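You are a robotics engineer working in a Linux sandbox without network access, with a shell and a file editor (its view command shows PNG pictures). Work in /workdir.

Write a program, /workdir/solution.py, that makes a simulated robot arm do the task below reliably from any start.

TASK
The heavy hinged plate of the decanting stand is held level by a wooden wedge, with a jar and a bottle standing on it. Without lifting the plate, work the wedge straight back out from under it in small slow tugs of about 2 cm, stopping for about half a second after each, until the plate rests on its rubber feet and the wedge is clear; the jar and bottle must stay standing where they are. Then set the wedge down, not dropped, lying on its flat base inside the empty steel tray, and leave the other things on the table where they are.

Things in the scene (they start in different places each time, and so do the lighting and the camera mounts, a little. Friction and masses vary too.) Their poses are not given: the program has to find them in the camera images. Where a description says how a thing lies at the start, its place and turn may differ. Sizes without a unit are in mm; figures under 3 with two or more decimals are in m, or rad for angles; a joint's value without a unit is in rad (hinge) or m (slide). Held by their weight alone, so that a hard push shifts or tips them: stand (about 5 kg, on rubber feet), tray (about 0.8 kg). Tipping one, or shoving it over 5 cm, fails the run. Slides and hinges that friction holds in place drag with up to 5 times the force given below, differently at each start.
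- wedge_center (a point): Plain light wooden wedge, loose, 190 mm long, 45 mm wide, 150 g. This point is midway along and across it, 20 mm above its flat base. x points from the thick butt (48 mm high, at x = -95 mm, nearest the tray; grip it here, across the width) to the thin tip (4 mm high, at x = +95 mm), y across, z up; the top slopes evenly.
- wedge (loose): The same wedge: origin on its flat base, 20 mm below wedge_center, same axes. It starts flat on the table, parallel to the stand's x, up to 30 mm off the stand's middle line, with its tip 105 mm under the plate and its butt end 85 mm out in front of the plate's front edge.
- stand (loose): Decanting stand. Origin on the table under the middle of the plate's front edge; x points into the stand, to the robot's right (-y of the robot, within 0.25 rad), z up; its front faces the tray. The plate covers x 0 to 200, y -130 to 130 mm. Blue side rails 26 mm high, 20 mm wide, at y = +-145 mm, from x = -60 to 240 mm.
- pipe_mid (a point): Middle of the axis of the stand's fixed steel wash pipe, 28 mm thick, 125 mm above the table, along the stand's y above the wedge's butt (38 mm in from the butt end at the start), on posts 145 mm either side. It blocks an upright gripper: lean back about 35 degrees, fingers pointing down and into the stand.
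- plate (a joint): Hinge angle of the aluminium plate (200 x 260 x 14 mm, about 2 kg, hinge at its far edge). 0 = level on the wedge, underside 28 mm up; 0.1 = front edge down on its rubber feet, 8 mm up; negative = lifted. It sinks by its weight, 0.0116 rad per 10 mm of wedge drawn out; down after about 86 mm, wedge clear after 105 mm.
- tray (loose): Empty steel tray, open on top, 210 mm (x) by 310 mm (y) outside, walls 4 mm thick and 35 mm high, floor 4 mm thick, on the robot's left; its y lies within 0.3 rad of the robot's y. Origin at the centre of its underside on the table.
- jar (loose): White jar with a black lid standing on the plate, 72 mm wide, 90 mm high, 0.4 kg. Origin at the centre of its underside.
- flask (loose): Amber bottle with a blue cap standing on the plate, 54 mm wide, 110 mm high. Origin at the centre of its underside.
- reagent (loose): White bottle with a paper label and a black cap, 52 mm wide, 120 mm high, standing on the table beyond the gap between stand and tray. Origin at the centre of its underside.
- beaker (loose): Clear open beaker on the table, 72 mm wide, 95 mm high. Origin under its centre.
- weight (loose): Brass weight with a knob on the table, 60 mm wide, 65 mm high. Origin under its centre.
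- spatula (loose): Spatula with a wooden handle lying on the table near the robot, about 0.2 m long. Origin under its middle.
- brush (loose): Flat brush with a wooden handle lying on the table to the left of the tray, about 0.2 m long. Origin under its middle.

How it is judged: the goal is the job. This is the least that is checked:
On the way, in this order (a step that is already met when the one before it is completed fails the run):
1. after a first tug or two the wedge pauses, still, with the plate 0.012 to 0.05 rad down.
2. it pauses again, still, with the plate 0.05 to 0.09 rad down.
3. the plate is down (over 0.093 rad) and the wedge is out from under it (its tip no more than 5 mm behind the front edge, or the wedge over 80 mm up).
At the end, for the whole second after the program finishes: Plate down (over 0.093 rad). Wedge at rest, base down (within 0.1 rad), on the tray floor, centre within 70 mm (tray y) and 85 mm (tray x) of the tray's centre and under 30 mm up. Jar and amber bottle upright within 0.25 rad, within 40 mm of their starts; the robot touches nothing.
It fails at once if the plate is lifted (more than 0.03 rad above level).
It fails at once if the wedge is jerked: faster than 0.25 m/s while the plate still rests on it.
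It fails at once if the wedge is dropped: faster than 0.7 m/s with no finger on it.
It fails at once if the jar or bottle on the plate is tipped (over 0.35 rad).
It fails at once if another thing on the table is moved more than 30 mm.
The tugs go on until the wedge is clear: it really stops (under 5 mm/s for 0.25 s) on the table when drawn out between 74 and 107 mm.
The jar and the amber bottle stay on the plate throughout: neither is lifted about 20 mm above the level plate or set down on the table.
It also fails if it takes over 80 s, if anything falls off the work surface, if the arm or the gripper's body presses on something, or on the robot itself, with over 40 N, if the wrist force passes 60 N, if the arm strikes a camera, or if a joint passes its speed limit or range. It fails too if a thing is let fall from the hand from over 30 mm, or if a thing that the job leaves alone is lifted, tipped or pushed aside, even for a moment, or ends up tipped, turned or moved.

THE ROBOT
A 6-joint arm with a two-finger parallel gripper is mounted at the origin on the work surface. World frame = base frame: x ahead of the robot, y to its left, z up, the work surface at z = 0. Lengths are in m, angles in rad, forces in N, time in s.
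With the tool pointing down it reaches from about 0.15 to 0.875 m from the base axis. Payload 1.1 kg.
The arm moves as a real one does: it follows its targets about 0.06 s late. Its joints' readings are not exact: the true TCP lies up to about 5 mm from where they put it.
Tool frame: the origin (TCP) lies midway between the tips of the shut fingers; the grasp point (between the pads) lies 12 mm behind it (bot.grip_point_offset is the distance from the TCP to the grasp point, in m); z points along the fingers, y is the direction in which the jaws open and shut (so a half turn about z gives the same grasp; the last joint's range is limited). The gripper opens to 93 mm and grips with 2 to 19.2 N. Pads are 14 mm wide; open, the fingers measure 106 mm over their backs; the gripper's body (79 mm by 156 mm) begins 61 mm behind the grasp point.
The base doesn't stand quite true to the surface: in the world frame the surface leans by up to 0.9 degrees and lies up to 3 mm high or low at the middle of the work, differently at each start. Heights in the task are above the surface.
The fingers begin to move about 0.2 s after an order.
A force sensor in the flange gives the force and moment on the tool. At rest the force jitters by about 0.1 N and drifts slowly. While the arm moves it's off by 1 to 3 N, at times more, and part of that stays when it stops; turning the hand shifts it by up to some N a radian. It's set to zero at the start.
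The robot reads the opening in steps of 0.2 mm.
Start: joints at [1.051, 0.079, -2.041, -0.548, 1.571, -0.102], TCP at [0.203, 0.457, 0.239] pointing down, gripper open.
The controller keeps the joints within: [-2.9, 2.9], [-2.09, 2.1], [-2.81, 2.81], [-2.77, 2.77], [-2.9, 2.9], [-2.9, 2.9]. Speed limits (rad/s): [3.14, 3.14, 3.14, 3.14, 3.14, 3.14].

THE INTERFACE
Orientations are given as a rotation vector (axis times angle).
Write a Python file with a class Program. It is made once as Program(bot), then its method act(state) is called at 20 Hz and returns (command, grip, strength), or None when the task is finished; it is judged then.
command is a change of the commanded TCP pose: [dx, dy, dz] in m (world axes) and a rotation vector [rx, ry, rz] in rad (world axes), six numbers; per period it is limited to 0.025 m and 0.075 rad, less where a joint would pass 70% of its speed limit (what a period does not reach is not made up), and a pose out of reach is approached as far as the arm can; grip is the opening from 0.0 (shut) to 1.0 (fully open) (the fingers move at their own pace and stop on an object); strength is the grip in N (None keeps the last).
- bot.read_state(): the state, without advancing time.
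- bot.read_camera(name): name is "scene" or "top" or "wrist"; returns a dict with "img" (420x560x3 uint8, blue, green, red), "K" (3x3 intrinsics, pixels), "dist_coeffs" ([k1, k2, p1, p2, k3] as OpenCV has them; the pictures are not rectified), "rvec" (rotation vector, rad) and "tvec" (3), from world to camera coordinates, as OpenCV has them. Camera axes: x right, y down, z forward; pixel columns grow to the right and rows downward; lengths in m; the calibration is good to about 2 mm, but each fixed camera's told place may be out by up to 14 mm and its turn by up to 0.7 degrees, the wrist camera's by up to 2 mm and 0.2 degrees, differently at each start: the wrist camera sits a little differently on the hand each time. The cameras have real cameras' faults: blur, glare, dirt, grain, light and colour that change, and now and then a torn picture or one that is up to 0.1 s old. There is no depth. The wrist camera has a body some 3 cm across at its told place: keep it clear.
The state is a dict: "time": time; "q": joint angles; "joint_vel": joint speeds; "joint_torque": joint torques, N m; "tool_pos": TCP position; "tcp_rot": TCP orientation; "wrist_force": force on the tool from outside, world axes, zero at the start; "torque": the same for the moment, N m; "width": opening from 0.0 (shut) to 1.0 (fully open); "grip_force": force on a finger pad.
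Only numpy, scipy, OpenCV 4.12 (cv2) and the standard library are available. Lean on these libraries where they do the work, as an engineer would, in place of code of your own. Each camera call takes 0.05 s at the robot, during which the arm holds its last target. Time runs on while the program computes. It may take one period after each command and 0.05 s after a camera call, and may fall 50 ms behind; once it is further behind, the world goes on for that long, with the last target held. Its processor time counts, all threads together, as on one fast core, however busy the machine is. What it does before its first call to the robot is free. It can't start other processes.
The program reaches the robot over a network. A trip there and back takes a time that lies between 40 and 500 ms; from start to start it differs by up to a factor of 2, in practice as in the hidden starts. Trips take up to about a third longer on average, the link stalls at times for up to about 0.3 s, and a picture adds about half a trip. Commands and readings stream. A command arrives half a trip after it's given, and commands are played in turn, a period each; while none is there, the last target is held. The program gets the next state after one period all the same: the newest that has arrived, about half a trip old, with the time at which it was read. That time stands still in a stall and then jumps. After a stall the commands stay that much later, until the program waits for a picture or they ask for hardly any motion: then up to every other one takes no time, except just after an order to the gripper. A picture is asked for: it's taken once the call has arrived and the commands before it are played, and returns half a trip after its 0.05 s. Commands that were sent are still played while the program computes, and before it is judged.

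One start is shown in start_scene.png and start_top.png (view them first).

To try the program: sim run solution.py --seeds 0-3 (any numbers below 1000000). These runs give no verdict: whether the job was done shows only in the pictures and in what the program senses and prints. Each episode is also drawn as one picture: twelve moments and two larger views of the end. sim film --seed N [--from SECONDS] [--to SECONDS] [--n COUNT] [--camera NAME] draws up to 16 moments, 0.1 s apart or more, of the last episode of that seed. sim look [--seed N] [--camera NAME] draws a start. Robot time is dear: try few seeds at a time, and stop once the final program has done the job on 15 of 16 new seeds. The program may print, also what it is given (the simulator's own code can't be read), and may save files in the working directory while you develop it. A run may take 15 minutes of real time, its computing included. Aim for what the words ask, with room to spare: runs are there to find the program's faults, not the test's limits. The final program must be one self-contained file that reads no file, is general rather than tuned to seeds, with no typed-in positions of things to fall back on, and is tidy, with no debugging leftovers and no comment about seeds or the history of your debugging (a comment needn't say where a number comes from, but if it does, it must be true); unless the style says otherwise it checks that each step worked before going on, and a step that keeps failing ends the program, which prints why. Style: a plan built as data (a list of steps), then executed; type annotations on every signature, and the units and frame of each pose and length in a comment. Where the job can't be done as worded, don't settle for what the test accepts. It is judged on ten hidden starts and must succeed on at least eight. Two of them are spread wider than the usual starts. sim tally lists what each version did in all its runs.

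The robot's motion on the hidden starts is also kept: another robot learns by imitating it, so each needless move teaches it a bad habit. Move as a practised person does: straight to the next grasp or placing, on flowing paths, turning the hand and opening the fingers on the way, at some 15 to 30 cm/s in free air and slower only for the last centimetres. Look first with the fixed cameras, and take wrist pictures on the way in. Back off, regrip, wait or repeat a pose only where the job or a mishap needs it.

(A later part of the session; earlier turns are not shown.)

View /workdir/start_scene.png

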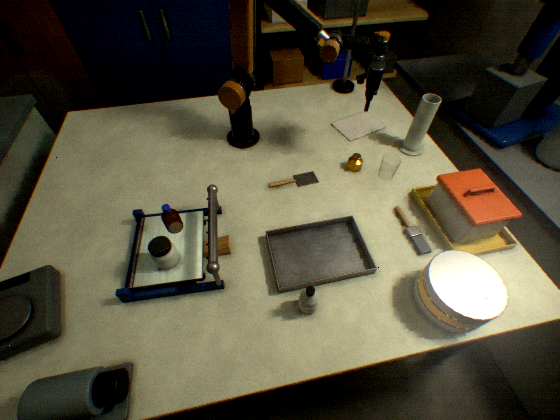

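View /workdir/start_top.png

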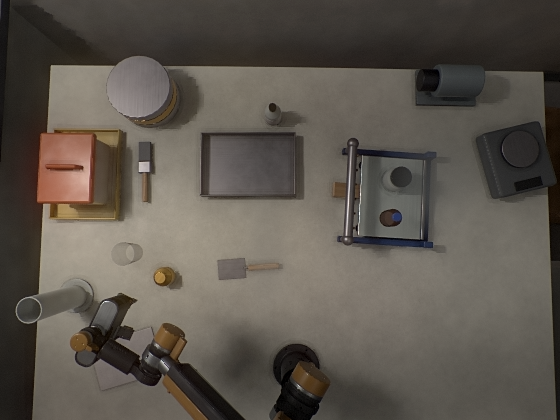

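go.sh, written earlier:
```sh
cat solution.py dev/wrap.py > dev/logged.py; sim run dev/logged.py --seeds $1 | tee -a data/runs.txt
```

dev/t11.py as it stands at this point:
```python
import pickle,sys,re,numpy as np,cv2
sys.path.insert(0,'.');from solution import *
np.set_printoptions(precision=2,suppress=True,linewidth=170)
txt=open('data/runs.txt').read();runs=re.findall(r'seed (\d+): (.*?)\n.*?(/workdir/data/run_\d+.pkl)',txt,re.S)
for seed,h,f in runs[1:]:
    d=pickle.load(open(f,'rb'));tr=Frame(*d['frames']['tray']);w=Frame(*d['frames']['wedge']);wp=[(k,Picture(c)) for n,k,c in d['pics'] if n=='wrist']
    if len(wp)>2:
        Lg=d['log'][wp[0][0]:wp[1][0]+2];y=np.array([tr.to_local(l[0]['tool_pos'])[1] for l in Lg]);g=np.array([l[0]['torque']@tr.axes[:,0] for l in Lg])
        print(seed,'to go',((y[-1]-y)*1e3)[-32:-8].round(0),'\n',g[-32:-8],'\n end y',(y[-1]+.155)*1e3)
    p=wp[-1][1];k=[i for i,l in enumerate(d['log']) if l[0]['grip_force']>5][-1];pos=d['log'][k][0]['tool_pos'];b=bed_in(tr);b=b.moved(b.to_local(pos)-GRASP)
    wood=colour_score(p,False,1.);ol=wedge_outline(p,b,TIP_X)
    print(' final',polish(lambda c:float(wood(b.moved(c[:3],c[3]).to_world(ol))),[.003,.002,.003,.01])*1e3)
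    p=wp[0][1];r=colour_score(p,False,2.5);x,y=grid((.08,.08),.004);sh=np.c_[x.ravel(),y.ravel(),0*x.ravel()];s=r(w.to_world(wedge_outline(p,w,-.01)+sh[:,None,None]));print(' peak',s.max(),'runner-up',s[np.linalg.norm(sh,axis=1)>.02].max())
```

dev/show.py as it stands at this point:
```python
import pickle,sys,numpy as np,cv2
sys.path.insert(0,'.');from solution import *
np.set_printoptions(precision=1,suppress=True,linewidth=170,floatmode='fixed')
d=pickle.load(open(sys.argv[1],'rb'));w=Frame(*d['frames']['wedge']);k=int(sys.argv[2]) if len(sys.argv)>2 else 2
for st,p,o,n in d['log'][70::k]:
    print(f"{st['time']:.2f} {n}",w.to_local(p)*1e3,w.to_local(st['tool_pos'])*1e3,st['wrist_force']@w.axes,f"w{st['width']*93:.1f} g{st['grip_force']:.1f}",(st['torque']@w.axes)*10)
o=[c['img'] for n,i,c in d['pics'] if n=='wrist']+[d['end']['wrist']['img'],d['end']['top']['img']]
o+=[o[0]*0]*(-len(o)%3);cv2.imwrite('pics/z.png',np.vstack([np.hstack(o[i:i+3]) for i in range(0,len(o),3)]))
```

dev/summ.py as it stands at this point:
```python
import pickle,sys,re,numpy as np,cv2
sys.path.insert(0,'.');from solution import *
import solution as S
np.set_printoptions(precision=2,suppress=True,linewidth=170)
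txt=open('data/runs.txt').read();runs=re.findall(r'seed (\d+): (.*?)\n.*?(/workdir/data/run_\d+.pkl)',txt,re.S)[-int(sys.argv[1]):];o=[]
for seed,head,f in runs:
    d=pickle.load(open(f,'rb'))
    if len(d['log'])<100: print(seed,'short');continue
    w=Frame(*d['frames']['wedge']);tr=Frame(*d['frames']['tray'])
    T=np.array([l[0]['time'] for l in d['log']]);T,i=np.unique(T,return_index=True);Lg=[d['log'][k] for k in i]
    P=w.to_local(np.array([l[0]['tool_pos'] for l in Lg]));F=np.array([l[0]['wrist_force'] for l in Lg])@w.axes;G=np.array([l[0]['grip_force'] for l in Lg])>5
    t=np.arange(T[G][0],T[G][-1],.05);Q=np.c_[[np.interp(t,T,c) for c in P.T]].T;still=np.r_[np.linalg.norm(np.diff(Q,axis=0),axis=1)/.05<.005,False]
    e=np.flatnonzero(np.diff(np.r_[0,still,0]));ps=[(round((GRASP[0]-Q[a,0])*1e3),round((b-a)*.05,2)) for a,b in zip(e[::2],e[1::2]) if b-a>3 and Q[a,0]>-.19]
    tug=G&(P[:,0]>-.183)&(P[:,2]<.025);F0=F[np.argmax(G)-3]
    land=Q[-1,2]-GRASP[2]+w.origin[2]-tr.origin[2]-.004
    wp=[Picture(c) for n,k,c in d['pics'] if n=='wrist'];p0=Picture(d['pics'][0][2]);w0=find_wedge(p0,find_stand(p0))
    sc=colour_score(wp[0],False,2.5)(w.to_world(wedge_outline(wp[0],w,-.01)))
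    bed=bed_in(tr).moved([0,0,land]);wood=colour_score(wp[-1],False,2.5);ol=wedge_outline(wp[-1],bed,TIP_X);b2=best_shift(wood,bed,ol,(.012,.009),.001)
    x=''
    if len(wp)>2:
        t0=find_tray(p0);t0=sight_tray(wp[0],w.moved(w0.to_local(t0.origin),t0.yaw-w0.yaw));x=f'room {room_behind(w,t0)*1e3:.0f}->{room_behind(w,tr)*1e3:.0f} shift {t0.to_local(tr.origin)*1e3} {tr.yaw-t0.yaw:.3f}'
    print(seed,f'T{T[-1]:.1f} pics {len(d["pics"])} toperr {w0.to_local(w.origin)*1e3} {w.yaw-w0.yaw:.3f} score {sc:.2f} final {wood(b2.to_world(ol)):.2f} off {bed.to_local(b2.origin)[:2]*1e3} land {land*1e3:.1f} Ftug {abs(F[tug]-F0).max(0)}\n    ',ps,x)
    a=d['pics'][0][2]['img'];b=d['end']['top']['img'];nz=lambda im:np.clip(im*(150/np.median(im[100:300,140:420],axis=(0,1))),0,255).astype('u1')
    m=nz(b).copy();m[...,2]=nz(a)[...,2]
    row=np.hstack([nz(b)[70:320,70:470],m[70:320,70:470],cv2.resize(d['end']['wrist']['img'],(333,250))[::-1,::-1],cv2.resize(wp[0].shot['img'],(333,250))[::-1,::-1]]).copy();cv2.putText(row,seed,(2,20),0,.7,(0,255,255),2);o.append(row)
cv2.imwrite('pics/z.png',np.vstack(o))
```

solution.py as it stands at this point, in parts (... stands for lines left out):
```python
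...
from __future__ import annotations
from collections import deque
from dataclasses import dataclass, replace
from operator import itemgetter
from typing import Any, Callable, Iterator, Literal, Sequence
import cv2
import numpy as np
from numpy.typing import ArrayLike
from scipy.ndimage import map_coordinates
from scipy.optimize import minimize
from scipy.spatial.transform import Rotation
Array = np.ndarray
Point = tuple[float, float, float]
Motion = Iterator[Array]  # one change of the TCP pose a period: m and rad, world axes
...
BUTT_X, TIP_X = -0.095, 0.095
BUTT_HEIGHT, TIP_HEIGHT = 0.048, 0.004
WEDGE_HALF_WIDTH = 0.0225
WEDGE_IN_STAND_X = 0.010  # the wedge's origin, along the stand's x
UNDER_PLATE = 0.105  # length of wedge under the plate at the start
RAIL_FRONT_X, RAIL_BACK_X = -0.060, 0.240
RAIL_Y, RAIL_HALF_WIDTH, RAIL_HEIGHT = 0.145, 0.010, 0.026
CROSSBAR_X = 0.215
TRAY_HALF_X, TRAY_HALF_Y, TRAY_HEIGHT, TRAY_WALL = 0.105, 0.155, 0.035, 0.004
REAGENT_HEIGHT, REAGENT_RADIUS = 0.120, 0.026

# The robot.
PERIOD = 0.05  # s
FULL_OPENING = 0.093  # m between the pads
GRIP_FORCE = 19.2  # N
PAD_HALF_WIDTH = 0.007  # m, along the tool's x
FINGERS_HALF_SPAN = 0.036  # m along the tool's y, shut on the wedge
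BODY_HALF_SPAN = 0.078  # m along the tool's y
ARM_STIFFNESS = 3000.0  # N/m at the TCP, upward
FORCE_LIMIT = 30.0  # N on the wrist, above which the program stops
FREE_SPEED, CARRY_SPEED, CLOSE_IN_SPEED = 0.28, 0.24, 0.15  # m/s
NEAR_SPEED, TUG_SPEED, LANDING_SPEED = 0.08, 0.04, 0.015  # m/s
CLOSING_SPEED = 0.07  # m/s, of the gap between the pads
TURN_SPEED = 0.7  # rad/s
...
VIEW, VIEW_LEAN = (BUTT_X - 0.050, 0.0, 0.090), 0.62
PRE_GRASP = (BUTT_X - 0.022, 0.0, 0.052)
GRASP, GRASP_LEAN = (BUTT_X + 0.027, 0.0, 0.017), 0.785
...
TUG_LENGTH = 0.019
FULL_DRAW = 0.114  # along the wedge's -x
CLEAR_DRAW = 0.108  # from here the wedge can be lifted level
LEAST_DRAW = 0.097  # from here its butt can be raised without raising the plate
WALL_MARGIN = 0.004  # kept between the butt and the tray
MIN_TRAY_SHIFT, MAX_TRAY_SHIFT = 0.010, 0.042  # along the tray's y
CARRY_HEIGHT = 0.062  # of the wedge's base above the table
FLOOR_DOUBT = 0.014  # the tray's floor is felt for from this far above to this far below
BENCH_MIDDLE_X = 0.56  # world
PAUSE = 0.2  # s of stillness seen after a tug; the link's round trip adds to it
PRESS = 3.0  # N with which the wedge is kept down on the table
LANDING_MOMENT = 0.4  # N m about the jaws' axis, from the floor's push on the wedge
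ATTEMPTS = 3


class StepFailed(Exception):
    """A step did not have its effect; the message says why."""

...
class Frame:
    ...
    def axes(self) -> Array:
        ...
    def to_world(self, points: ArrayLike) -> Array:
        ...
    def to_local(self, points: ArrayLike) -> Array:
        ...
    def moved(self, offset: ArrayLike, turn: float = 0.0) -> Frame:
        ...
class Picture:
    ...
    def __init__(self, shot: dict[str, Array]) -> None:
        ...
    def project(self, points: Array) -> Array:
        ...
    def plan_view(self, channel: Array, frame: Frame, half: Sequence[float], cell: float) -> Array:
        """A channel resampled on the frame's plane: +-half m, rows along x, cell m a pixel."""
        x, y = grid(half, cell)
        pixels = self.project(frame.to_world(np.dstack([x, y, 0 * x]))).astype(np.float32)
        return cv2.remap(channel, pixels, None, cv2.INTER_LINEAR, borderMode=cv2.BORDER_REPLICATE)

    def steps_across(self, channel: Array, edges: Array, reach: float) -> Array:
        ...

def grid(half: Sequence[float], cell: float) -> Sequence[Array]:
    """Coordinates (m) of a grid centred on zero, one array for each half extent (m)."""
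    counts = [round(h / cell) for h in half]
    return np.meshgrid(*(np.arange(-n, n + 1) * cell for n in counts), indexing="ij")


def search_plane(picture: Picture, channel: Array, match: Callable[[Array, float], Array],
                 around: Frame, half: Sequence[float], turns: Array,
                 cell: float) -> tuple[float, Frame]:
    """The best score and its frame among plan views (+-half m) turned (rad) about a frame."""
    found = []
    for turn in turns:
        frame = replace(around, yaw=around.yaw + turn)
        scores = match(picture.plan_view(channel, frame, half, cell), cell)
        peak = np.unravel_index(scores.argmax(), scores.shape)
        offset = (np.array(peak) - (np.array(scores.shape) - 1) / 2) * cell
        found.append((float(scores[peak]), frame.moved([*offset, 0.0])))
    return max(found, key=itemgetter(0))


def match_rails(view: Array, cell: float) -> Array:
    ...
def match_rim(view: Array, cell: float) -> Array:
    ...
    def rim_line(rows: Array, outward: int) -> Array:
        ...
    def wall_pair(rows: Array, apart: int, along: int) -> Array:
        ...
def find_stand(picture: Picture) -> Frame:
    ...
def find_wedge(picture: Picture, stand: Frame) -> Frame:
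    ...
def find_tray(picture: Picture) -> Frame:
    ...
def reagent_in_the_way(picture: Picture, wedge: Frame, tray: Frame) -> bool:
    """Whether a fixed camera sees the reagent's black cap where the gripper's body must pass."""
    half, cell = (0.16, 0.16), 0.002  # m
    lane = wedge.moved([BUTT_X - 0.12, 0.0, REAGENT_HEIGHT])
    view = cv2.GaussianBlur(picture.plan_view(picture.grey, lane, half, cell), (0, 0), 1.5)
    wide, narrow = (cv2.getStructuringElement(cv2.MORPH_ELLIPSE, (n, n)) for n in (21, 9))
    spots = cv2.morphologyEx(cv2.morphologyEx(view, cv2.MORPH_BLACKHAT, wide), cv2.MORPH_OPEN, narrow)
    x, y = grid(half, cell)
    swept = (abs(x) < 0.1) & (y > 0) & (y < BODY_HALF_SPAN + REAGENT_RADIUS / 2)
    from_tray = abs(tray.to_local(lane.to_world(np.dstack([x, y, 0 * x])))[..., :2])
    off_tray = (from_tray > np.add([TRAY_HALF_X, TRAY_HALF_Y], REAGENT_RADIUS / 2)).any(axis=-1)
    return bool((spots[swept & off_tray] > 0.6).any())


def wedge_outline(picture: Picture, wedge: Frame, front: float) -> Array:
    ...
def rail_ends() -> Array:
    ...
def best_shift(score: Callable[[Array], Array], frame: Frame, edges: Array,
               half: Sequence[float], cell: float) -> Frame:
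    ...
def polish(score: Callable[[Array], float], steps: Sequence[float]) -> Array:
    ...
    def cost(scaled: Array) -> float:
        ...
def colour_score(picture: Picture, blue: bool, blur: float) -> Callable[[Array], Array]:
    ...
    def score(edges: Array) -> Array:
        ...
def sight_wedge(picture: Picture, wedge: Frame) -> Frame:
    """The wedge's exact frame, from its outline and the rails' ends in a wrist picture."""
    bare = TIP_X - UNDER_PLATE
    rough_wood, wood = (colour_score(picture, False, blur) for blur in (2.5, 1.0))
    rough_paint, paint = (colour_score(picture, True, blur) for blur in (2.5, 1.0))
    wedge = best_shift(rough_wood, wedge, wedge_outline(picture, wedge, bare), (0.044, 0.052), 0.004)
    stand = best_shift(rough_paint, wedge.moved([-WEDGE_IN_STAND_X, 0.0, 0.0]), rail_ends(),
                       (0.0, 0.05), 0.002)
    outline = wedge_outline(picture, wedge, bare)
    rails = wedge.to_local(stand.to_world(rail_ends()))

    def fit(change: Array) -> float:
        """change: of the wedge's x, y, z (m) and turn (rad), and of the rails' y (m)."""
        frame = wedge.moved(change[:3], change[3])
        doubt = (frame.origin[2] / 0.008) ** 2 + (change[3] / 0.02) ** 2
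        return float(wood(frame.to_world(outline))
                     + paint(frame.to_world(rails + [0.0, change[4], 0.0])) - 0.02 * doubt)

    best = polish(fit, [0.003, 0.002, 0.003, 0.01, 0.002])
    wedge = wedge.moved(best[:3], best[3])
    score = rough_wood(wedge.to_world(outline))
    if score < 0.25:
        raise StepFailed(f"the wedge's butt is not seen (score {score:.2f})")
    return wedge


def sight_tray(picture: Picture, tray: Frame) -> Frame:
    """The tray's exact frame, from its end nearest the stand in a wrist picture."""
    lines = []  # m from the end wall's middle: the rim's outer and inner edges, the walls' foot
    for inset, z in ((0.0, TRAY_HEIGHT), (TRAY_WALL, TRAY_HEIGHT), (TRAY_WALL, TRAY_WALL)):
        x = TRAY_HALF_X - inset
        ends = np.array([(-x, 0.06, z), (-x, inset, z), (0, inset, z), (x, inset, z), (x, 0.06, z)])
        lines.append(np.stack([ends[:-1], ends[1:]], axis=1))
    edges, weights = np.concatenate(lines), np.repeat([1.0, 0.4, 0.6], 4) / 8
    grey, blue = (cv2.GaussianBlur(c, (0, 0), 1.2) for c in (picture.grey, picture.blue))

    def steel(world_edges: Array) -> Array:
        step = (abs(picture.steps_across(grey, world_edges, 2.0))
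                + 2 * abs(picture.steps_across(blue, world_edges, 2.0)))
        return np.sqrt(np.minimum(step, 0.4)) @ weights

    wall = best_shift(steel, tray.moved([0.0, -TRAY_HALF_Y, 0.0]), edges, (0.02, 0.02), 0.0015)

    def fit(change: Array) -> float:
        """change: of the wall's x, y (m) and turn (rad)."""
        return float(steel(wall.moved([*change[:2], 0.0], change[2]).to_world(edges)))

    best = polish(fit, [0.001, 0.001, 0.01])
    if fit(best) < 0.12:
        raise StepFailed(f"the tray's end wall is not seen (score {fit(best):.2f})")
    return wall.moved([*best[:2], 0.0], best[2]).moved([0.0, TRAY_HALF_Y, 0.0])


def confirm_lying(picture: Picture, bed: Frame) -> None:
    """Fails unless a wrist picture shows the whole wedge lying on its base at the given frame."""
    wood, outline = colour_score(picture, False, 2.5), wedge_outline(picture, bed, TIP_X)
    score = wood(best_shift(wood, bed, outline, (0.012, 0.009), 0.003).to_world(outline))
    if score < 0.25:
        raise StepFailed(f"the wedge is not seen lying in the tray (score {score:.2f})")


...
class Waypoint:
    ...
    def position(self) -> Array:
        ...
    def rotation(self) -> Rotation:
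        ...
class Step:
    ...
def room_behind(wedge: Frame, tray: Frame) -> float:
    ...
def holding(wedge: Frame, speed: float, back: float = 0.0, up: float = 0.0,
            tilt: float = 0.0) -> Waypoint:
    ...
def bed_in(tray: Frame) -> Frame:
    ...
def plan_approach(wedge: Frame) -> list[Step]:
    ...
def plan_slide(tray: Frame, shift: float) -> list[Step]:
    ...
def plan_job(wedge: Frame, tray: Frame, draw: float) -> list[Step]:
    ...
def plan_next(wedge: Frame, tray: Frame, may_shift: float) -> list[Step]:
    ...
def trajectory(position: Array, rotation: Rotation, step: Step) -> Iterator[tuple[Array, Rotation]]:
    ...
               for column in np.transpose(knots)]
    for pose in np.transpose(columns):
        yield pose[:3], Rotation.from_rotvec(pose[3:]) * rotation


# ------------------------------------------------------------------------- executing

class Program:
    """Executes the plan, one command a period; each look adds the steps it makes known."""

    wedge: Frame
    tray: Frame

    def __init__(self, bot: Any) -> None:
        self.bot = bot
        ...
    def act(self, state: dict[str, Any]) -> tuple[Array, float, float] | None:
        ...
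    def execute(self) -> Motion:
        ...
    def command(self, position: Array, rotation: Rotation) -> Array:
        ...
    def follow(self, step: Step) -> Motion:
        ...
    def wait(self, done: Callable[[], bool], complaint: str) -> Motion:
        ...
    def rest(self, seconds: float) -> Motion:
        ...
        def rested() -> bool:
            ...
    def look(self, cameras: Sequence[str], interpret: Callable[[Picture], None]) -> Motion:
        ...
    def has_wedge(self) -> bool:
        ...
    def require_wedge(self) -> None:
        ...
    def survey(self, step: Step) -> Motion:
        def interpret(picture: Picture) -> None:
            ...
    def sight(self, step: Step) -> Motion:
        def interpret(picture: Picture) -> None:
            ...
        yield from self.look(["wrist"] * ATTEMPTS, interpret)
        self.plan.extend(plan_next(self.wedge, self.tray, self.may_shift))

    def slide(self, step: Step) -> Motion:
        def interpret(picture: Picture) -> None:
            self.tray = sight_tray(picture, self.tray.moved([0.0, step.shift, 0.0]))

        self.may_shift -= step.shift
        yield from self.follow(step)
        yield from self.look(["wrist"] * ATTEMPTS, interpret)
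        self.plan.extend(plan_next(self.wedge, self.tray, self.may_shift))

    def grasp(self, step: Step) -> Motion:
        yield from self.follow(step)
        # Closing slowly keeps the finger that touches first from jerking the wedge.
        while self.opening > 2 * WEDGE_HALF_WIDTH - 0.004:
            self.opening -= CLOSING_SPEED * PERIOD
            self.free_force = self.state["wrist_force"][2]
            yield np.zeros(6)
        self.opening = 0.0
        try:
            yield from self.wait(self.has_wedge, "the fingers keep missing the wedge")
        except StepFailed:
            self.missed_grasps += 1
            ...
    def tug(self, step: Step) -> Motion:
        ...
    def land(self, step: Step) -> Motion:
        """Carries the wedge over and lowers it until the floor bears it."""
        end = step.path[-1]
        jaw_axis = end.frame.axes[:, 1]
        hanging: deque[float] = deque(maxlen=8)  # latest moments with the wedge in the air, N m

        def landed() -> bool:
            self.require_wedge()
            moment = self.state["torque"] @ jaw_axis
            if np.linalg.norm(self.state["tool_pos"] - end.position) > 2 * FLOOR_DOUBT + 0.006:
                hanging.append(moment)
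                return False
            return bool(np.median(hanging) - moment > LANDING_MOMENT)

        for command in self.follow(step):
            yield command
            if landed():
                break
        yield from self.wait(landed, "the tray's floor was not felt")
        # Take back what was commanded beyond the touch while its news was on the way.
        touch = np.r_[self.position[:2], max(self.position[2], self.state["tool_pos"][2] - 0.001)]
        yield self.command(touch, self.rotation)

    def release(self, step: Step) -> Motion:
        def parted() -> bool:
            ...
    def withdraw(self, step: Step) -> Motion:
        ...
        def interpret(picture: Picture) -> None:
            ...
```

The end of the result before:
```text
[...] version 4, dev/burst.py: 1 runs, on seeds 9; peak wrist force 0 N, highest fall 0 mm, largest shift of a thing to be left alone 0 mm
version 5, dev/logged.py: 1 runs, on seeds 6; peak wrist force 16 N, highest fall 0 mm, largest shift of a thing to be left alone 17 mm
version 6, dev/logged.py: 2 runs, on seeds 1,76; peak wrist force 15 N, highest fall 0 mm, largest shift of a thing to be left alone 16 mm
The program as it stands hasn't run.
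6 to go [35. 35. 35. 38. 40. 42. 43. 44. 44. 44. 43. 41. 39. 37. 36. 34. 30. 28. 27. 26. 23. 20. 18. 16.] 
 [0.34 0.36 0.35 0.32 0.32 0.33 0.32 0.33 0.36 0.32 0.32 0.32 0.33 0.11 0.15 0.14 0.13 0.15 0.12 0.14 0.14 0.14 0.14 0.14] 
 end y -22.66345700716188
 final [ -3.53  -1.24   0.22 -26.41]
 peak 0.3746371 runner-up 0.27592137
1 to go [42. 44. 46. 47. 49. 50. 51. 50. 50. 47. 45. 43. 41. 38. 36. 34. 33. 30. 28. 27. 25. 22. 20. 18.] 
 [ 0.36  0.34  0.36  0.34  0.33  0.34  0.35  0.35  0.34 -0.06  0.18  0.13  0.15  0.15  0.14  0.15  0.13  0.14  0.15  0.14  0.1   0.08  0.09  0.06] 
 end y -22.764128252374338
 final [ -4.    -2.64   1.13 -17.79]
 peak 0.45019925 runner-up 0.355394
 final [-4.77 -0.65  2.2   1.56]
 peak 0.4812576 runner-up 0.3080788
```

```bash
cd /workdir; cat > dev/t12.py <<'E'
import pickle,sys,re,numpy as np,cv2
sys.path.insert(0,'.');from solution import *
np.set_printoptions(precision=2,suppress=True,linewidth=170)
txt=open('data/runs.txt').read();runs=re.findall(r'seed (\d+): (.*?)\n.*?(/workdir/data/run_\d+.pkl)',txt,re.S);o=[]
d=pickle.load(open(runs[0][2],'rb'));w=Frame(*d['frames']['wedge']);p=Picture(d['pics'][2][2]);wood=colour_score(p,False,1.);ol=wedge_outline(p,w,-.01)
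print('in hand',polish(lambda c:float(wood(w.moved(c[:3]).to_world(ol))),[.003,.002,.003])*1e3)
for seed,h,f in runs[1:3]:
    d=pickle.load(open(f,'rb'));tr=Frame(*d['frames']['tray']);w=Frame(*d['frames']['wedge']);wp=[Picture(c) for n,k,c in d['pics'] if n=='wrist']
    p0=Picture(d['pics'][0][2]);w0=find_wedge(p0,find_stand(p0));tt=find_tray(p0);t0=sight_tray(wp[0],w.moved(w0.to_local(tt.origin),tt.yaw-w0.yaw));row=[]
    pe=Picture(d['end']['top']);fr=tt.moved([0,-.135,.035]);a,b=(np.gradient(p.plan_view(p.grey,fr,(.06,.06),.0005).mean(0)) for p in (p0,pe));print('top shift',(np.correlate(b,a,'full').argmax()-len(a)+1)*.5)
    for p,t in ((wp[0],t0),(wp[1],tr)):
        im=cv2.resize(p.shot['img'],None,fx=1.6,fy=1.6)
        for i,z in ((0,.035),(.004,.035),(.004,.004)):
            x=.105-i;P=np.array([(-x,-.095,z),(-x,i-.155,z),(x,i-.155,z),(x,-.095,z)]);P=np.linspace(P[:-1],P[1:],8).reshape(-1,3)
            for u in p.project(t.to_world(P)): cv2.circle(im,tuple((u*1.6+.3).round().astype(int)),1,(0,0,255),-1)
        row.append(im[:520])
    o.append(np.hstack(row))
cv2.imwrite('pics/z.png',np.vstack(o))
E
python3 dev/t12.py
```

View /workdir/pics/z.png

```text
in hand [-2.12  0.34 -0.62]
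top shift 37.0
top shift 46.5
```

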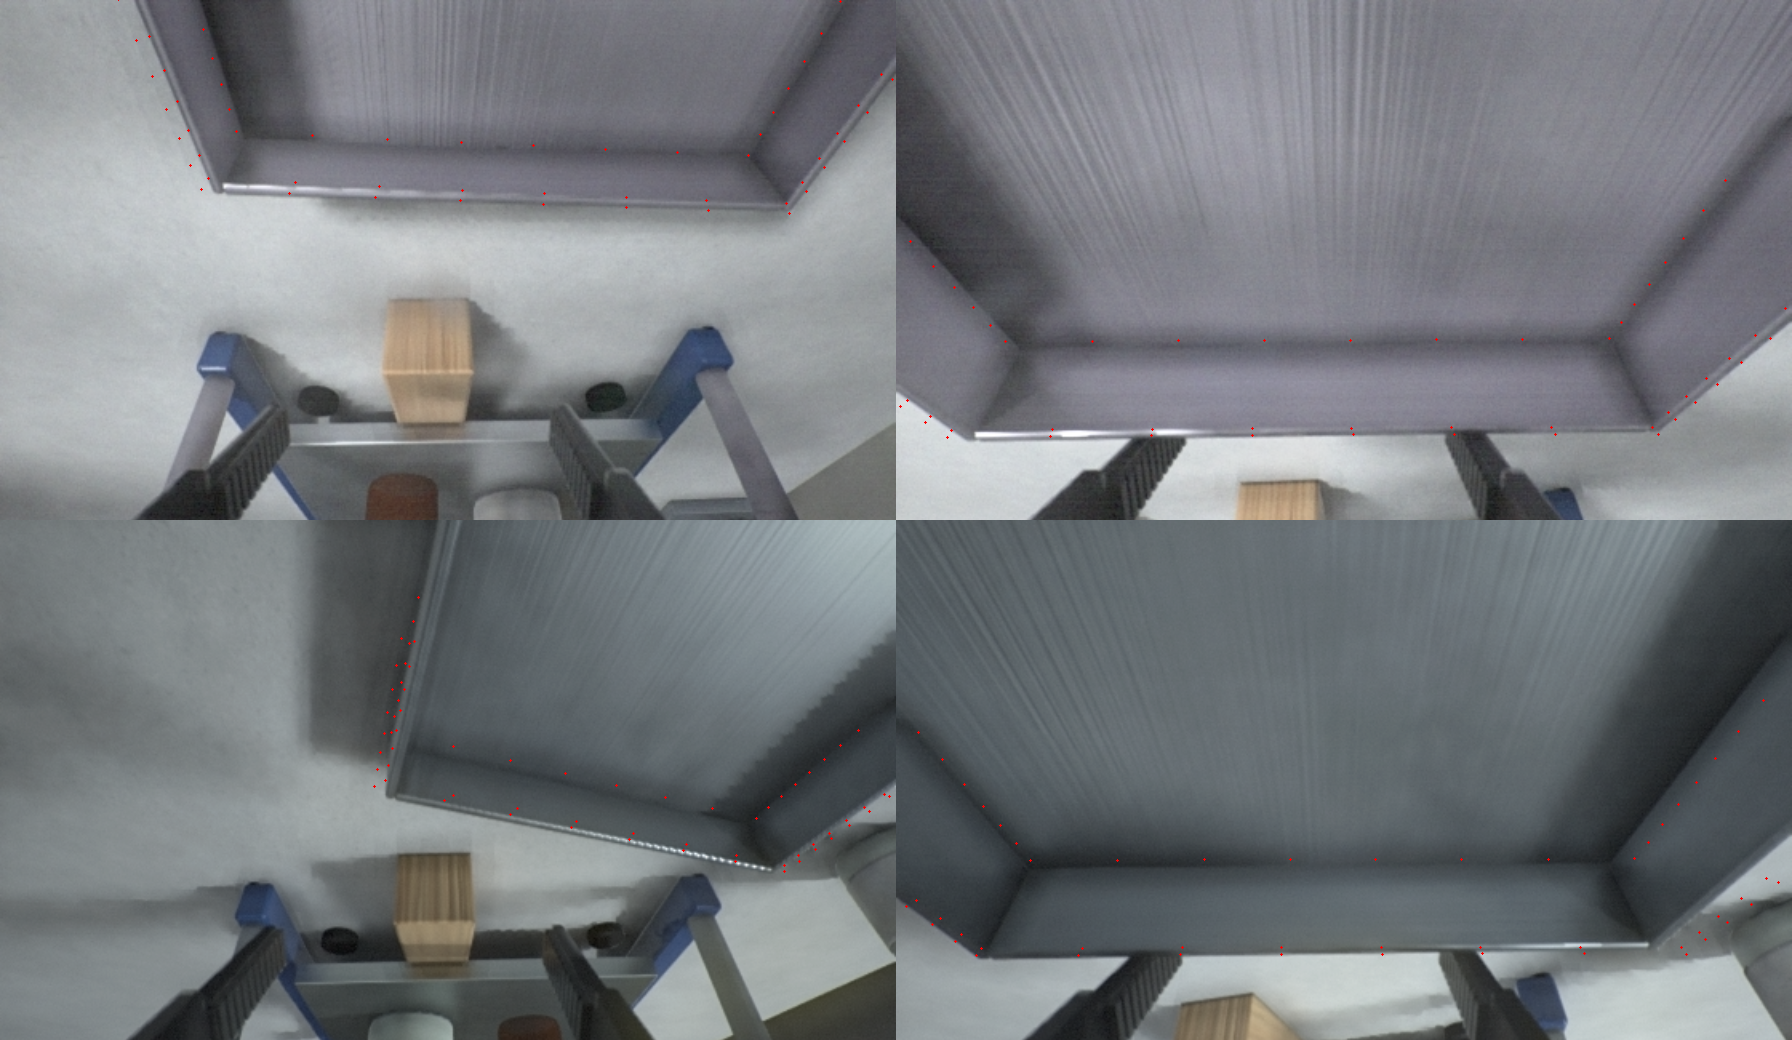

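```bash
cd /workdir; python3 - <<'E'
s=open('solution.py').read()
def rep(a,b):
    global s
    assert s.count(a)==1,a
    s=s.replace(a,b)
rep("REAGENT_HEIGHT, REAGENT_RADIUS =","RIM_INSETS = 0.0025, 0.0045  # of the visible rim's two edges from the tray's outline\nREAGENT_HEIGHT, REAGENT_RADIUS =")
rep("for inset, z in ((0.0, TRAY_HEIGHT), (TRAY_WALL, TRAY_HEIGHT), (TRAY_WALL, TRAY_WALL)):","for inset, z in zip((*RIM_INSETS, TRAY_WALL), (TRAY_HEIGHT, TRAY_HEIGHT, TRAY_WALL)):")
rep("cv2.GaussianBlur(c, (0, 0), 1.2) for c in (picture.grey","cv2.GaussianBlur(c, (0, 0), 1.0) for c in (picture.grey")
rep("grey, world_edges, 2.0","grey, world_edges, 1.5");rep("blue, world_edges, 2.0","blue, world_edges, 1.5")
rep("edges, (0.02, 0.02), 0.0015)","edges, (0.018, 0.018), 0.001)")
rep('''    wedge = best_shift(rough_wood, wedge, wedge_outline(picture, wedge, bare), (0.044, 0.052), 0.004)
    stand = best_shift(rough_paint, wedge.moved([-WEDGE_IN_STAND_X, 0.0, 0.0]), rail_ends(),
                       (0.0, 0.05), 0.002)
    outline = wedge_outline(picture, wedge, bare)
    rails = wedge.to_local(stand.to_world(rail_ends()))
''','''    # The wedge and the rails share their shift along x; each has its own along y.
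    outline, rails = wedge_outline(picture, wedge, bare), rail_ends() - [WEDGE_IN_STAND_X, 0.0, 0.0]
    shifts = plane_grid((0.045, 0.072), 0.003)
    woods = rough_wood(wedge.to_world(outline + shifts[..., None, None, :]))
    paints = rough_paint(wedge.to_world(rails + shifts[..., None, None, :]))
    row = (woods.max(axis=1) + paints.max(axis=1)).argmax()
    wedge_shift, rails_shift = shifts[row, woods[row].argmax()], shifts[row, paints[row].argmax()]
    wedge, rails = wedge.moved(wedge_shift), rails + rails_shift - wedge_shift
    outline = wedge_outline(picture, wedge, bare)
''')
rep('''    if score < 0.25:
        raise StepFailed(f"the wedge's butt''','''    if score < 0.18:
        raise StepFailed(f"the wedge's butt''')
rep('''def search_plane(''','''def plane_grid(half: Sequence[float], cell: float) -> Array:
    """Points (nx, ny, 3) in m of such a grid on the plane z = 0."""
    x, y = grid(half, cell)
    return np.dstack([x, y, np.zeros_like(x)])


def search_plane(''')
rep('''        x, y = grid(half, cell)
        pixels = self.project(frame.to_world(np.dstack([x, y, 0 * x]))).astype''','''        pixels = self.project(frame.to_world(plane_grid(half, cell))).astype''')
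rep('''    x, y = grid(half, cell)
    shifts = np.column_stack([x.ravel(), y.ravel(), np.zeros(x.size)])
''','''    shifts = plane_grid(half, cell).reshape(-1, 3)
''')
rep("lane.to_world(np.dstack([x, y, 0 * x]))","lane.to_world(plane_grid(half, cell))")
rep("LANDING_MOMENT = 0.4  # N m about the jaws' axis, from the floor's push on the wedge","FLOOR_MOMENT, WALL_MOMENT = 0.4, 0.11  # N m about the jaws' axis that mean touching the tray")
rep('''class Program:
''','''class Feeler:
    """Feels a touch at the fingertips as a drop of the moment about the jaws' axis.

    The moment is much less disturbed by the arm's motion than the force is.
    """

    def __init__(self, way: Waypoint, threshold: float) -> None:
        self.axis = way.frame.axes[:, 1]  # world
        self.threshold = threshold  # N m
        self.free: deque[float] = deque(maxlen=8)  # the latest moments out of touch, N m

    def touching(self, state: dict[str, Any], in_reach: bool) -> bool:
        moment = state["torque"] @ self.axis
        if not in_reach or not self.free:
            self.free.append(moment)
        return bool(in_reach and np.median(self.free) - moment > self.threshold)


class Program:
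''')
rep('''        self.may_shift -= step.shift
        yield from self.follow(step)
''','''        self.may_shift -= step.shift
        end = step.path[-1]
        feeler, stop = Feeler(end, WALL_MOMENT), None  # stop: the TCP's x in the wall's frame, m
        for command in self.follow(step):
            yield command
            x, _, z = end.frame.to_local(self.state["tool_pos"])
            if stop is None and feeler.touching(self.state, z < end.point[2] + 0.005):
                stop = x - step.shift
            # A wall met sooner than it was seen to be is not pushed the further for it.
            if stop is not None and end.frame.to_local(self.position)[0] < stop + TUG_SPEED * PERIOD:
                break
''')
rep('''        jaw_axis = end.frame.axes[:, 1]
        hanging: deque[float] = deque(maxlen=8)  # latest moments with the wedge in the air, N m
''','''        feeler = Feeler(end, FLOOR_MOMENT)
''')
rep('''            moment = self.state["torque"] @ jaw_axis
            if np.linalg.norm(self.state["tool_pos"] - end.position) > 2 * FLOOR_DOUBT + 0.006:
                hanging.append(moment)
                return False
            return bool(np.median(hanging) - moment > LANDING_MOMENT)
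''','''            to_go = np.linalg.norm(self.state["tool_pos"] - end.position)  # m
            return feeler.touching(self.state, bool(to_go < 2 * FLOOR_DOUBT + 0.006))
''')
open('solution.py','w').write(s)
E
python3 dev/t12.py; python3 - <<'E'
import sys,time;sys.path.insert(0,'dev')
exec(open('dev/t12.py').read().split("d=pickle")[0])
for seed,h,f in runs:
    d=pickle.load(open(f,'rb'));p0=Picture(d['pics'][0][2]);w0=find_wedge(p0,find_stand(p0));p=Picture(d['pics'][1][2]);t=time.process_time();w=sight_wedge(p,w0);t=time.process_time()-t
    R=[sight_wedge(p,w0.moved(np.r_[np.random.uniform(-.022,.022,2),0],np.random.uniform(-.02,.02))) for _ in range(12)]
    print(seed,round(t,2),Frame(*d['frames']['wedge']).to_local(w.origin)*1e3,np.ptp([np.r_[r.origin,r.yaw] for r in R],axis=0)*1e3)
    if seed in('6','1'):
        tr=Frame(*d['frames']['tray']);p2=Picture(d['pics'][2][2]);t=time.process_time();t2=sight_tray(p2,tr);t=time.process_time()-t;tt=find_tray(p0);t0=sight_tray(p,w.moved(w0.to_local(tt.origin),tt.yaw-w0.yaw));print(' shift',t0.to_local(t2.origin)*1e3,'end',t2.to_local(d['log'][d['pics'][2][1]+1][0]['tool_pos'])*1e3+[0,155,0],t)
E
```

```text
in hand [-2.12  0.34 -0.62]
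top shift 37.0
top shift 46.5
7 0.06 [-0.08  0.05  0.03] [0.69 0.16 0.16 8.15]
6 0.05 [ 0.04 -0.03 -0.09] [0.89 0.28 0.31 9.29]
 shift [ 1.89 40.35  0.09] end [ -1.2  -20.71  18.83] 0.06637879099999999
1 0.07 [ 0.05 -0.01  0.03] [ 0.99  0.19  0.18 10.72]
 shift [-1.07 43.83 -0.03] end [ -1.48 -19.01  18.99] 0.07473339800000023
76 0.06 [ 0.05 -0.01  0.07] [ 1.24  0.18  0.24 10.65]
```

```bash
cd /workdir; python3 - <<'E'
s=open('dev/summ.py').read()
s=s.replace("round((b-a)*.05,2))","float(round((b-a)*.05,2)))").replace("{tr.yaw-t0.yaw:.3f}'","{tr.yaw-t0.yaw:.3f}';tt=find_tray(p0);fr=tt.moved([0,-.135,.035]);a,b=(np.gradient(p.plan_view(p.grey,fr,(.06,.06),.0005).mean(0)) for p in (p0,Picture(d['end']['top'])));x+=f' topshift {(np.correlate(b,a,\"full\").argmax()-len(a)+1)*.5}'")
open('dev/summ.py','w').write(s)
E
sh dev/go.sh 105; sh dev/go.sh 8; python3 dev/show.py $(ls -t data/run_*|sed -n 2p) 2 | awk '$2==2 || $2==3' | head -32;python3 dev/summ.py 2
```

View /workdir/pics/z.png

```text
seed 105: ran (8.41 s, 0.39 s of it while the program computed)
  peaks (forces smoothed over 0.04 s; joint_speed as a share of its limit): {'wrist_N': 1.72, 'joint_speed': 0.22}
  printed:
    Stopped at 'slide the tray out of the wedge's way': even with the tray slid back the wedge could be drawn only 93 mm: it cannot come straight out.
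    /workdir/data/run_22615724.pkl
seed 105 drawn, picture: /workdir/pics/film_9_105.png
1 run
seed 8: ran (24.1 s, 0.37 s of it while the program computed)
  peaks (forces smoothed over 0.04 s; joint_speed as a share of its limit): {'wrist_N': 11.3, 'joint_speed': 0.26}
  printed:
    The wedge is out and lies in the tray.
    /workdir/data/run_22617458.pkl
seed 8 drawn, picture: /workdir/pics/film_10_8.png
1 run
Traceback (most recent call last):
  File "/workdir/dev/summ.py", line 12, in <module>
    t=np.arange(T[G][0],T[G][-1],.05);Q=np.c_[[np.interp(t,T,c) for c in P.T]].T;still=np.r_[np.linalg.norm(np.diff(Q,axis=0),axis=1)/.05<.005,False]
                ~~~~^^^
IndexError: index 0 is out of bounds for axis 0 with size 0
```

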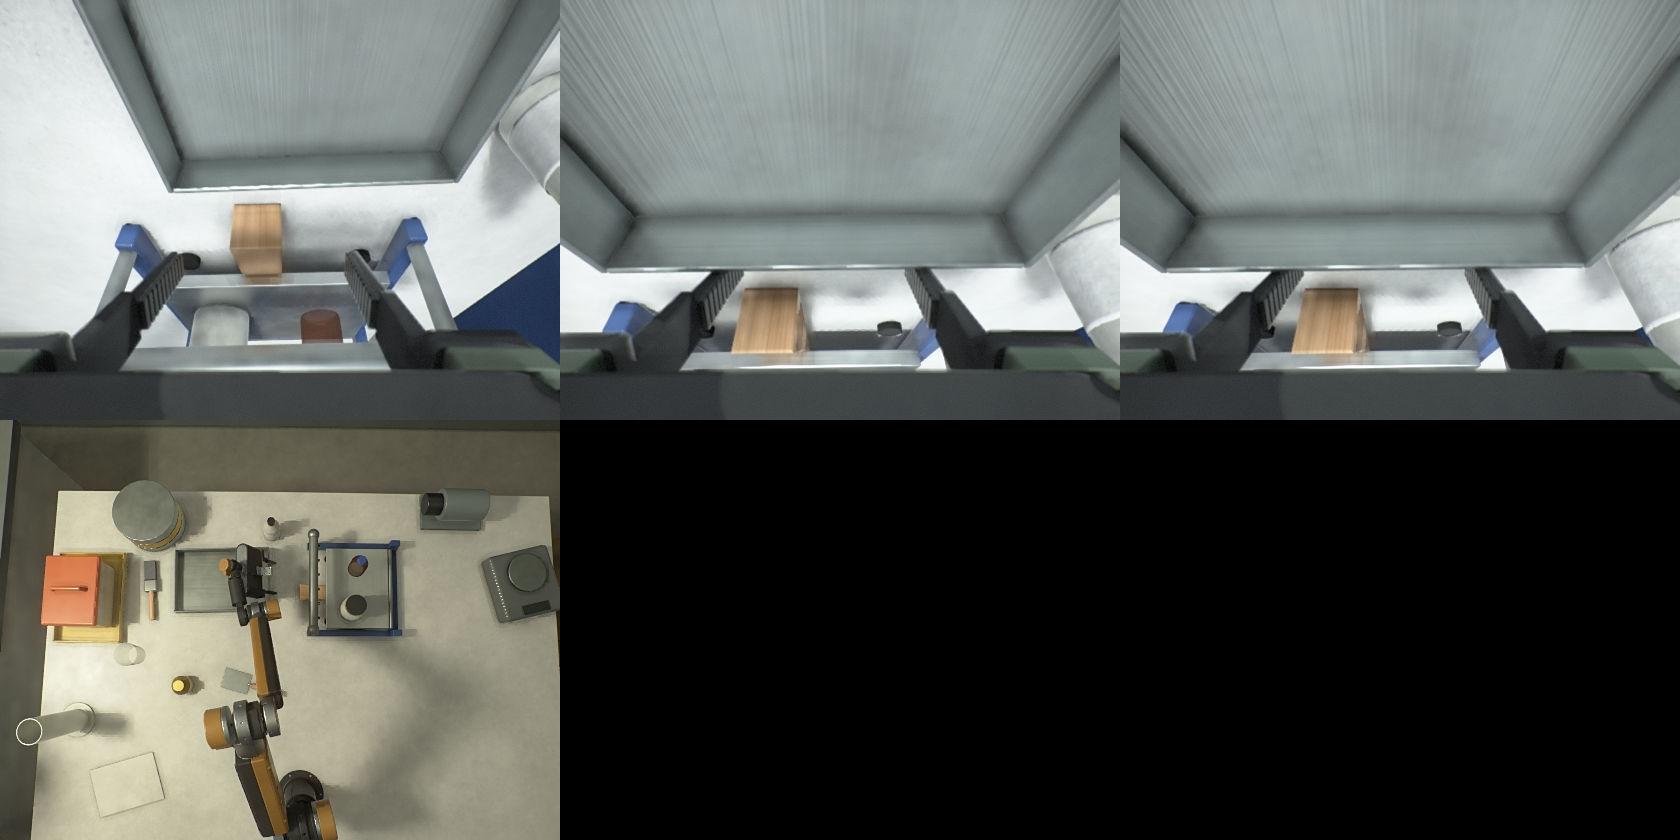

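```bash
cd /workdir; sed -i "s/if len(d\['log'\])<100:/if max(l[0]['grip_force'] for l in d['log'])<5:/" dev/summ.py; cat > dev/t13.py <<'E'
exec(open('dev/t12.py').read().split("d=pickle")[0])
for seed,h,f in runs[-int(sys.argv[1]):]:
    d=pickle.load(open(f,'rb'));tr=Frame(*d['frames']['tray']);w=Frame(*d['frames']['wedge']);wp=[(k,Picture(c)) for n,k,c in d['pics'] if n=='wrist']
    p0=Picture(d['pics'][0][2]);w0=find_wedge(p0,find_stand(p0));tt=find_tray(p0);t0=sight_tray(wp[0][1],w.moved(w0.to_local(tt.origin),tt.yaw-w0.yaw))
    print(seed,'top',room_behind(w0,tt),'first',room_behind(w,t0),'after',room_behind(w,tr),t0.to_local(tr.origin)*1e3)
    fr=tt.moved([0,.135,.035]);a,b=(np.gradient(p.plan_view(p.grey,fr,(.06,.075),.0005).mean(0)) for p in (p0,Picture(d['end']['top'])));print('top shift (far wall)',(np.correlate(b,a,'full').argmax()-len(a)+1)*.5)
    Lg=d['log'][wp[0][0]:wp[1][0]+2];y=np.array([t0.to_local(l[0]['tool_pos']) for l in Lg]);g=np.array([l[0]['torque']@tr.axes[:,0] for l in Lg])
    print(np.c_[(y[:,1]+.155)*1e3,y[:,2]*1e3,g,[(t0.to_local(l[1])[1]+.155)*1e3 for l in Lg]][-34:].T)
E
python3 dev/t13.py 2;python3 dev/show.py $(ls -t data/run_*|sed -n 1p) 2 | awk '$2==2 || $2==3' | head -34;python3 dev/summ.py 1
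```

```text
105 top 0.0598057356076461 first 0.05536679218432328 after 0.09346595362282731 [-2.47 40.05  0.  ]
top shift (far wall) 43.5
[[ -6.46 -10.43 -12.66 -14.78 -16.79 -18.66 -19.81 -21.44 -23.85 -25.48 -27.01 -28.   -28.49 -28.51 -28.52 -28.06 -24.82 -23.65 -20.42 -18.09 -15.79 -13.54 -11.72
   -9.58  -7.16  -5.78  -3.73  -2.71  -0.68   2.34   3.69   5.7    8.04  11.05]
 [ 72.26  62.19  56.6   51.41  46.79  42.84  40.53  37.53  33.02  29.66  26.16  23.34  20.17  19.14  19.04  18.56  18.38  18.54  18.76  18.82  18.93  19.05  19.09
   19.05  19.03  19.02  19.01  19.    18.99  18.98  18.97  18.96  18.95  18.94]
 [  0.18   0.17   0.15   0.16   0.17   0.14   0.17   0.16   0.16   0.15   0.16   0.14   0.19   0.16   0.16   0.16   0.15  -0.13  -0.03  -0.01  -0.02  -0.    -0.02
   -0.06  -0.07  -0.07  -0.08  -0.07  -0.08  -0.1   -0.08  -0.09  -0.1   -0.14]
 [-21.8  -23.4  -25.   -26.61 -28.03 -28.86 -28.74 -27.63 -25.87 -23.89 -21.89 -19.89 -17.89 -15.89 -13.89 -11.89  -9.89  -7.89  -5.89  -3.89  -1.89   0.11   2.11
    4.11   6.11   8.11  10.11  12.11  14.11  16.11  18.01  18.01  18.01  18.01]]
8 top 0.06748079281708158 first 0.059962508665311054 after 0.106620928499466 [ 4.73 45.27  0.  ]
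top shift (far wall) 60.5
[[-20.02 -21.5  -24.17 -25.83 -27.12 -28.12 -28.62 -28.44 -27.44 -25.43 -22.98 -20.54 -18.66 -16.59 -14.82 -12.32 -10.4   -8.78  -7.76  -4.61  -2.52   0.23   2.27
    3.62   5.64   7.99   9.66  11.33  13.67  16.01  17.98  19.49  21.14  22.14]
 [ 41.48  38.29  32.6   28.91  25.84  23.    20.27  18.02  17.71  18.05  18.58  18.99  19.07  19.04  19.02  19.02  19.01  18.99  18.98  18.97  18.95  18.93  18.93
   18.92  18.91  18.9   18.89  18.88  18.87  18.86  18.86  18.85  18.84  18.83]
 [  0.26   0.24   0.22   0.23   0.21   0.23   0.21   0.23   0.24   0.25   0.23   0.24   0.01  -0.02   0.02   0.05  -0.    -0.02  -0.01  -0.    -0.02  -0.02  -0.02
   -0.02  -0.02  -0.03  -0.03  -0.02  -0.04  -0.03  -0.02  -0.01  -0.01  -0.04]
 [-28.91 -28.68 -27.48 -25.66 -23.66 -21.66 -19.66 -17.66 -15.66 -13.66 -11.66  -9.66  -7.66  -5.66  -3.66  -1.66   0.34   2.34   4.34   6.34   8.34  10.34  12.34
   14.34  16.33  18.21  19.74  20.72  21.16  21.26  21.26  21.26  21.17  20.75]]
14.61 3 [-157.7    0.0   17.0] [-158.2    0.4   17.7] [-1.7  3.2  2.5] w44.9 g19.1 [-0.6  2.8  0.6]
14.72 3 [-160.8    0.0   16.8] [-158.2    0.4   17.7] [-1.5  3.2  2.2] w44.9 g19.1 [-0.8  3.5  0.3]
14.75 3 [-164.8    0.0   16.6] [-158.2    0.4   17.7] [-1.6  3.1  2.1] w44.9 g19.1 [-0.7  3.3  0.2]
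14.91 3 [-168.8    0.0   16.4] [-158.2    0.3   17.7] [-1.0  2.3  2.1] w44.9 g19.1 [-0.8  2.3  0.2]
15.03 3 [-172.6    0.0   16.2] [-161.3    0.4   17.7] [-0.7  2.8  3.4] w44.9 g19.1 [-1.1  2.3  0.1]
15.11 3 [-174.5    0.0   16.1] [-164.9    0.5   17.7] [-1.5  2.9  3.0] w44.9 g19.1 [-1.1  1.6  0.1]
15.21 3 [-174.6    0.0   16.1] [-169.3    0.7   17.7] [-1.3  2.9  3.6] w44.9 g19.1 [-1.1  0.6  0.2]
15.31 3 [-174.6    0.0   16.1] [-173.1    0.9   17.6] [-1.4  2.5  4.6] w44.9 g19.1 [-1.5 -0.6  0.3]
15.42 3 [-174.6    0.0   16.1] [-175.1    1.0   17.6] [-0.3  3.3  5.1] w44.9 g19.1 [-1.0 -1.8  0.5]
15.51 3 [-174.6    0.0   16.1] [-175.1    1.0   17.6] [-0.4  2.9  6.0] w44.9 g19.1 [-1.2 -2.2  0.6]
15.62 3 [-174.6    0.0   16.1] [-175.1    1.0   17.6] [0.4 3.2 6.3] w44.9 g19.1 [-1.0 -3.4  0.6]
15.68 2 [-174.6    0.0   16.1] [-175.1    1.0   17.6] [0.1 3.2 6.2] w44.9 g19.1 [-1.1 -3.8  0.6]
15.82 2 [-174.3    0.0   17.3] [-175.1    1.0   17.6] [0.5 3.2 6.9] w44.9 g19.1 [-1.2 -4.7  0.7]
15.90 2 [-173.4    0.0   21.2] [-175.1    1.0   17.6] [0.8 2.8 7.5] w44.9 g19.1 [-1.5 -5.4  0.5]
16.02 2 [-171.9    0.0   27.8] [-175.3    1.0   17.6] [1.0 2.5 7.4] w44.9 g19.1 [-2.3 -6.6 -0.0]
16.12 2 [-170.1    0.0   35.5] [-175.9    0.1   17.6] [-1.2  2.5  2.2] w44.9 g19.1 [-0.5  0.4  0.8]
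16.22 2 [-168.3    0.0   43.3] [-175.2   -0.6   21.3] [-1.8  2.8  2.6] w44.9 g19.1 [-0.8  0.8  0.0]
16.32 2 [-167.2   -0.0   50.2] [-173.3   -0.5   29.3] [-1.1  3.0  3.1] w44.9 g19.1 [-0.9  1.3  0.0]
16.42 2 [-168.0    0.0   54.8] [-171.6   -0.4   36.8] [-1.7  2.3  1.3] w44.9 g19.1 [-0.8  2.0 -0.0]
16.52 2 [-170.9    0.0   57.1] [-169.7   -0.3   44.6] [-0.9  2.2  1.4] w44.9 g19.1 [-0.7  2.2 -0.1]
16.62 2 [-174.6   -0.0   58.2] [-168.8   -0.1   51.4] [-1.0  2.6  1.3] w44.9 g19.1 [-0.5  3.3 -0.0]
16.73 2 [-178.5    0.0   59.2] [-169.9    0.0   56.0] [-0.6  2.9  1.4] w44.9 g19.1 [-0.6  3.9  0.3]
16.82 2 [-182.5    0.0   61.0] [-172.3   -0.3   57.5] [-0.2  2.7  0.8] w44.9 g19.1 [-0.4  3.7  0.2]
16.92 2 [-186.6    0.0   63.9] [-175.6   -1.0   57.8] [-0.5  2.4  1.0] w44.9 g19.1 [-0.3  3.3  0.2]
17.02 2 [-190.8   -0.0   67.9] [-179.8   -0.7   59.2] [0.1 2.8 1.4] w44.9 g19.1 [-0.5  4.2  0.2]
17.12 2 [-195.5    0.4   72.2] [-183.6   -0.3   61.7] [-1.2  2.9  1.2] w44.9 g19.1 [-0.5  4.0  0.3]
17.22 2 [-203.0    3.3   75.7] [-187.7   -0.1   65.4] [-0.8  3.0  1.8] w44.9 g19.1 [-0.5  4.3  0.3]
17.31 2 [-216.1   11.2   77.9] [-192.0    0.3   70.3] [-0.4  2.5  1.4] w44.9 g19.1 [-0.5  4.4  0.2]
17.43 2 [-234.0   23.4   78.8] [-198.6    1.3   75.4] [-0.6  3.1  2.4] w44.9 g19.1 [-1.0  4.8  0.1]
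17.49 2 [-253.6   37.1   79.2] [-204.2    3.6   77.6] [0.4 2.1 1.0] w44.9 g19.1 [-0.9  5.0 -0.3]
17.60 2 [-273.2   50.9   79.6] [-218.6   12.3   79.9] [-0.9  1.1  1.3] w44.9 g19.1 [-0.8  5.2 -0.1]
17.60 2 [-292.9   64.7   80.1] [-218.6   12.3   79.9] [-0.9  1.1  1.3] w44.9 g19.1 [-0.8  5.2 -0.1]
17.82 2 [-312.5   78.5   80.5] [-256.2   38.7   81.7] [-4.0  4.2  1.6] w44.9 g19.1 [0.0 6.3 1.4]
17.90 2 [-332.1   92.3   81.0] [-261.8   42.1   80.8] [-0.5 -0.5  0.7] w44.9 g19.1 [-1.7  4.8 -0.9]
8 T21.9 pics 4 toperr [-16.21  -0.69  -1.33] 0.009 score 0.39 final 0.59 off [-4.  1.] land -1.1 Ftug [4.44 4.62 5.71]
     [(0, 0.35), (18, 0.5), (36, 0.55), (53, 0.5), (72, 0.45), (90, 0.5), (107, 0.6)] room 60->107 shift [ 4.73 45.27  0.  ] -0.003 topshift 41.5
```

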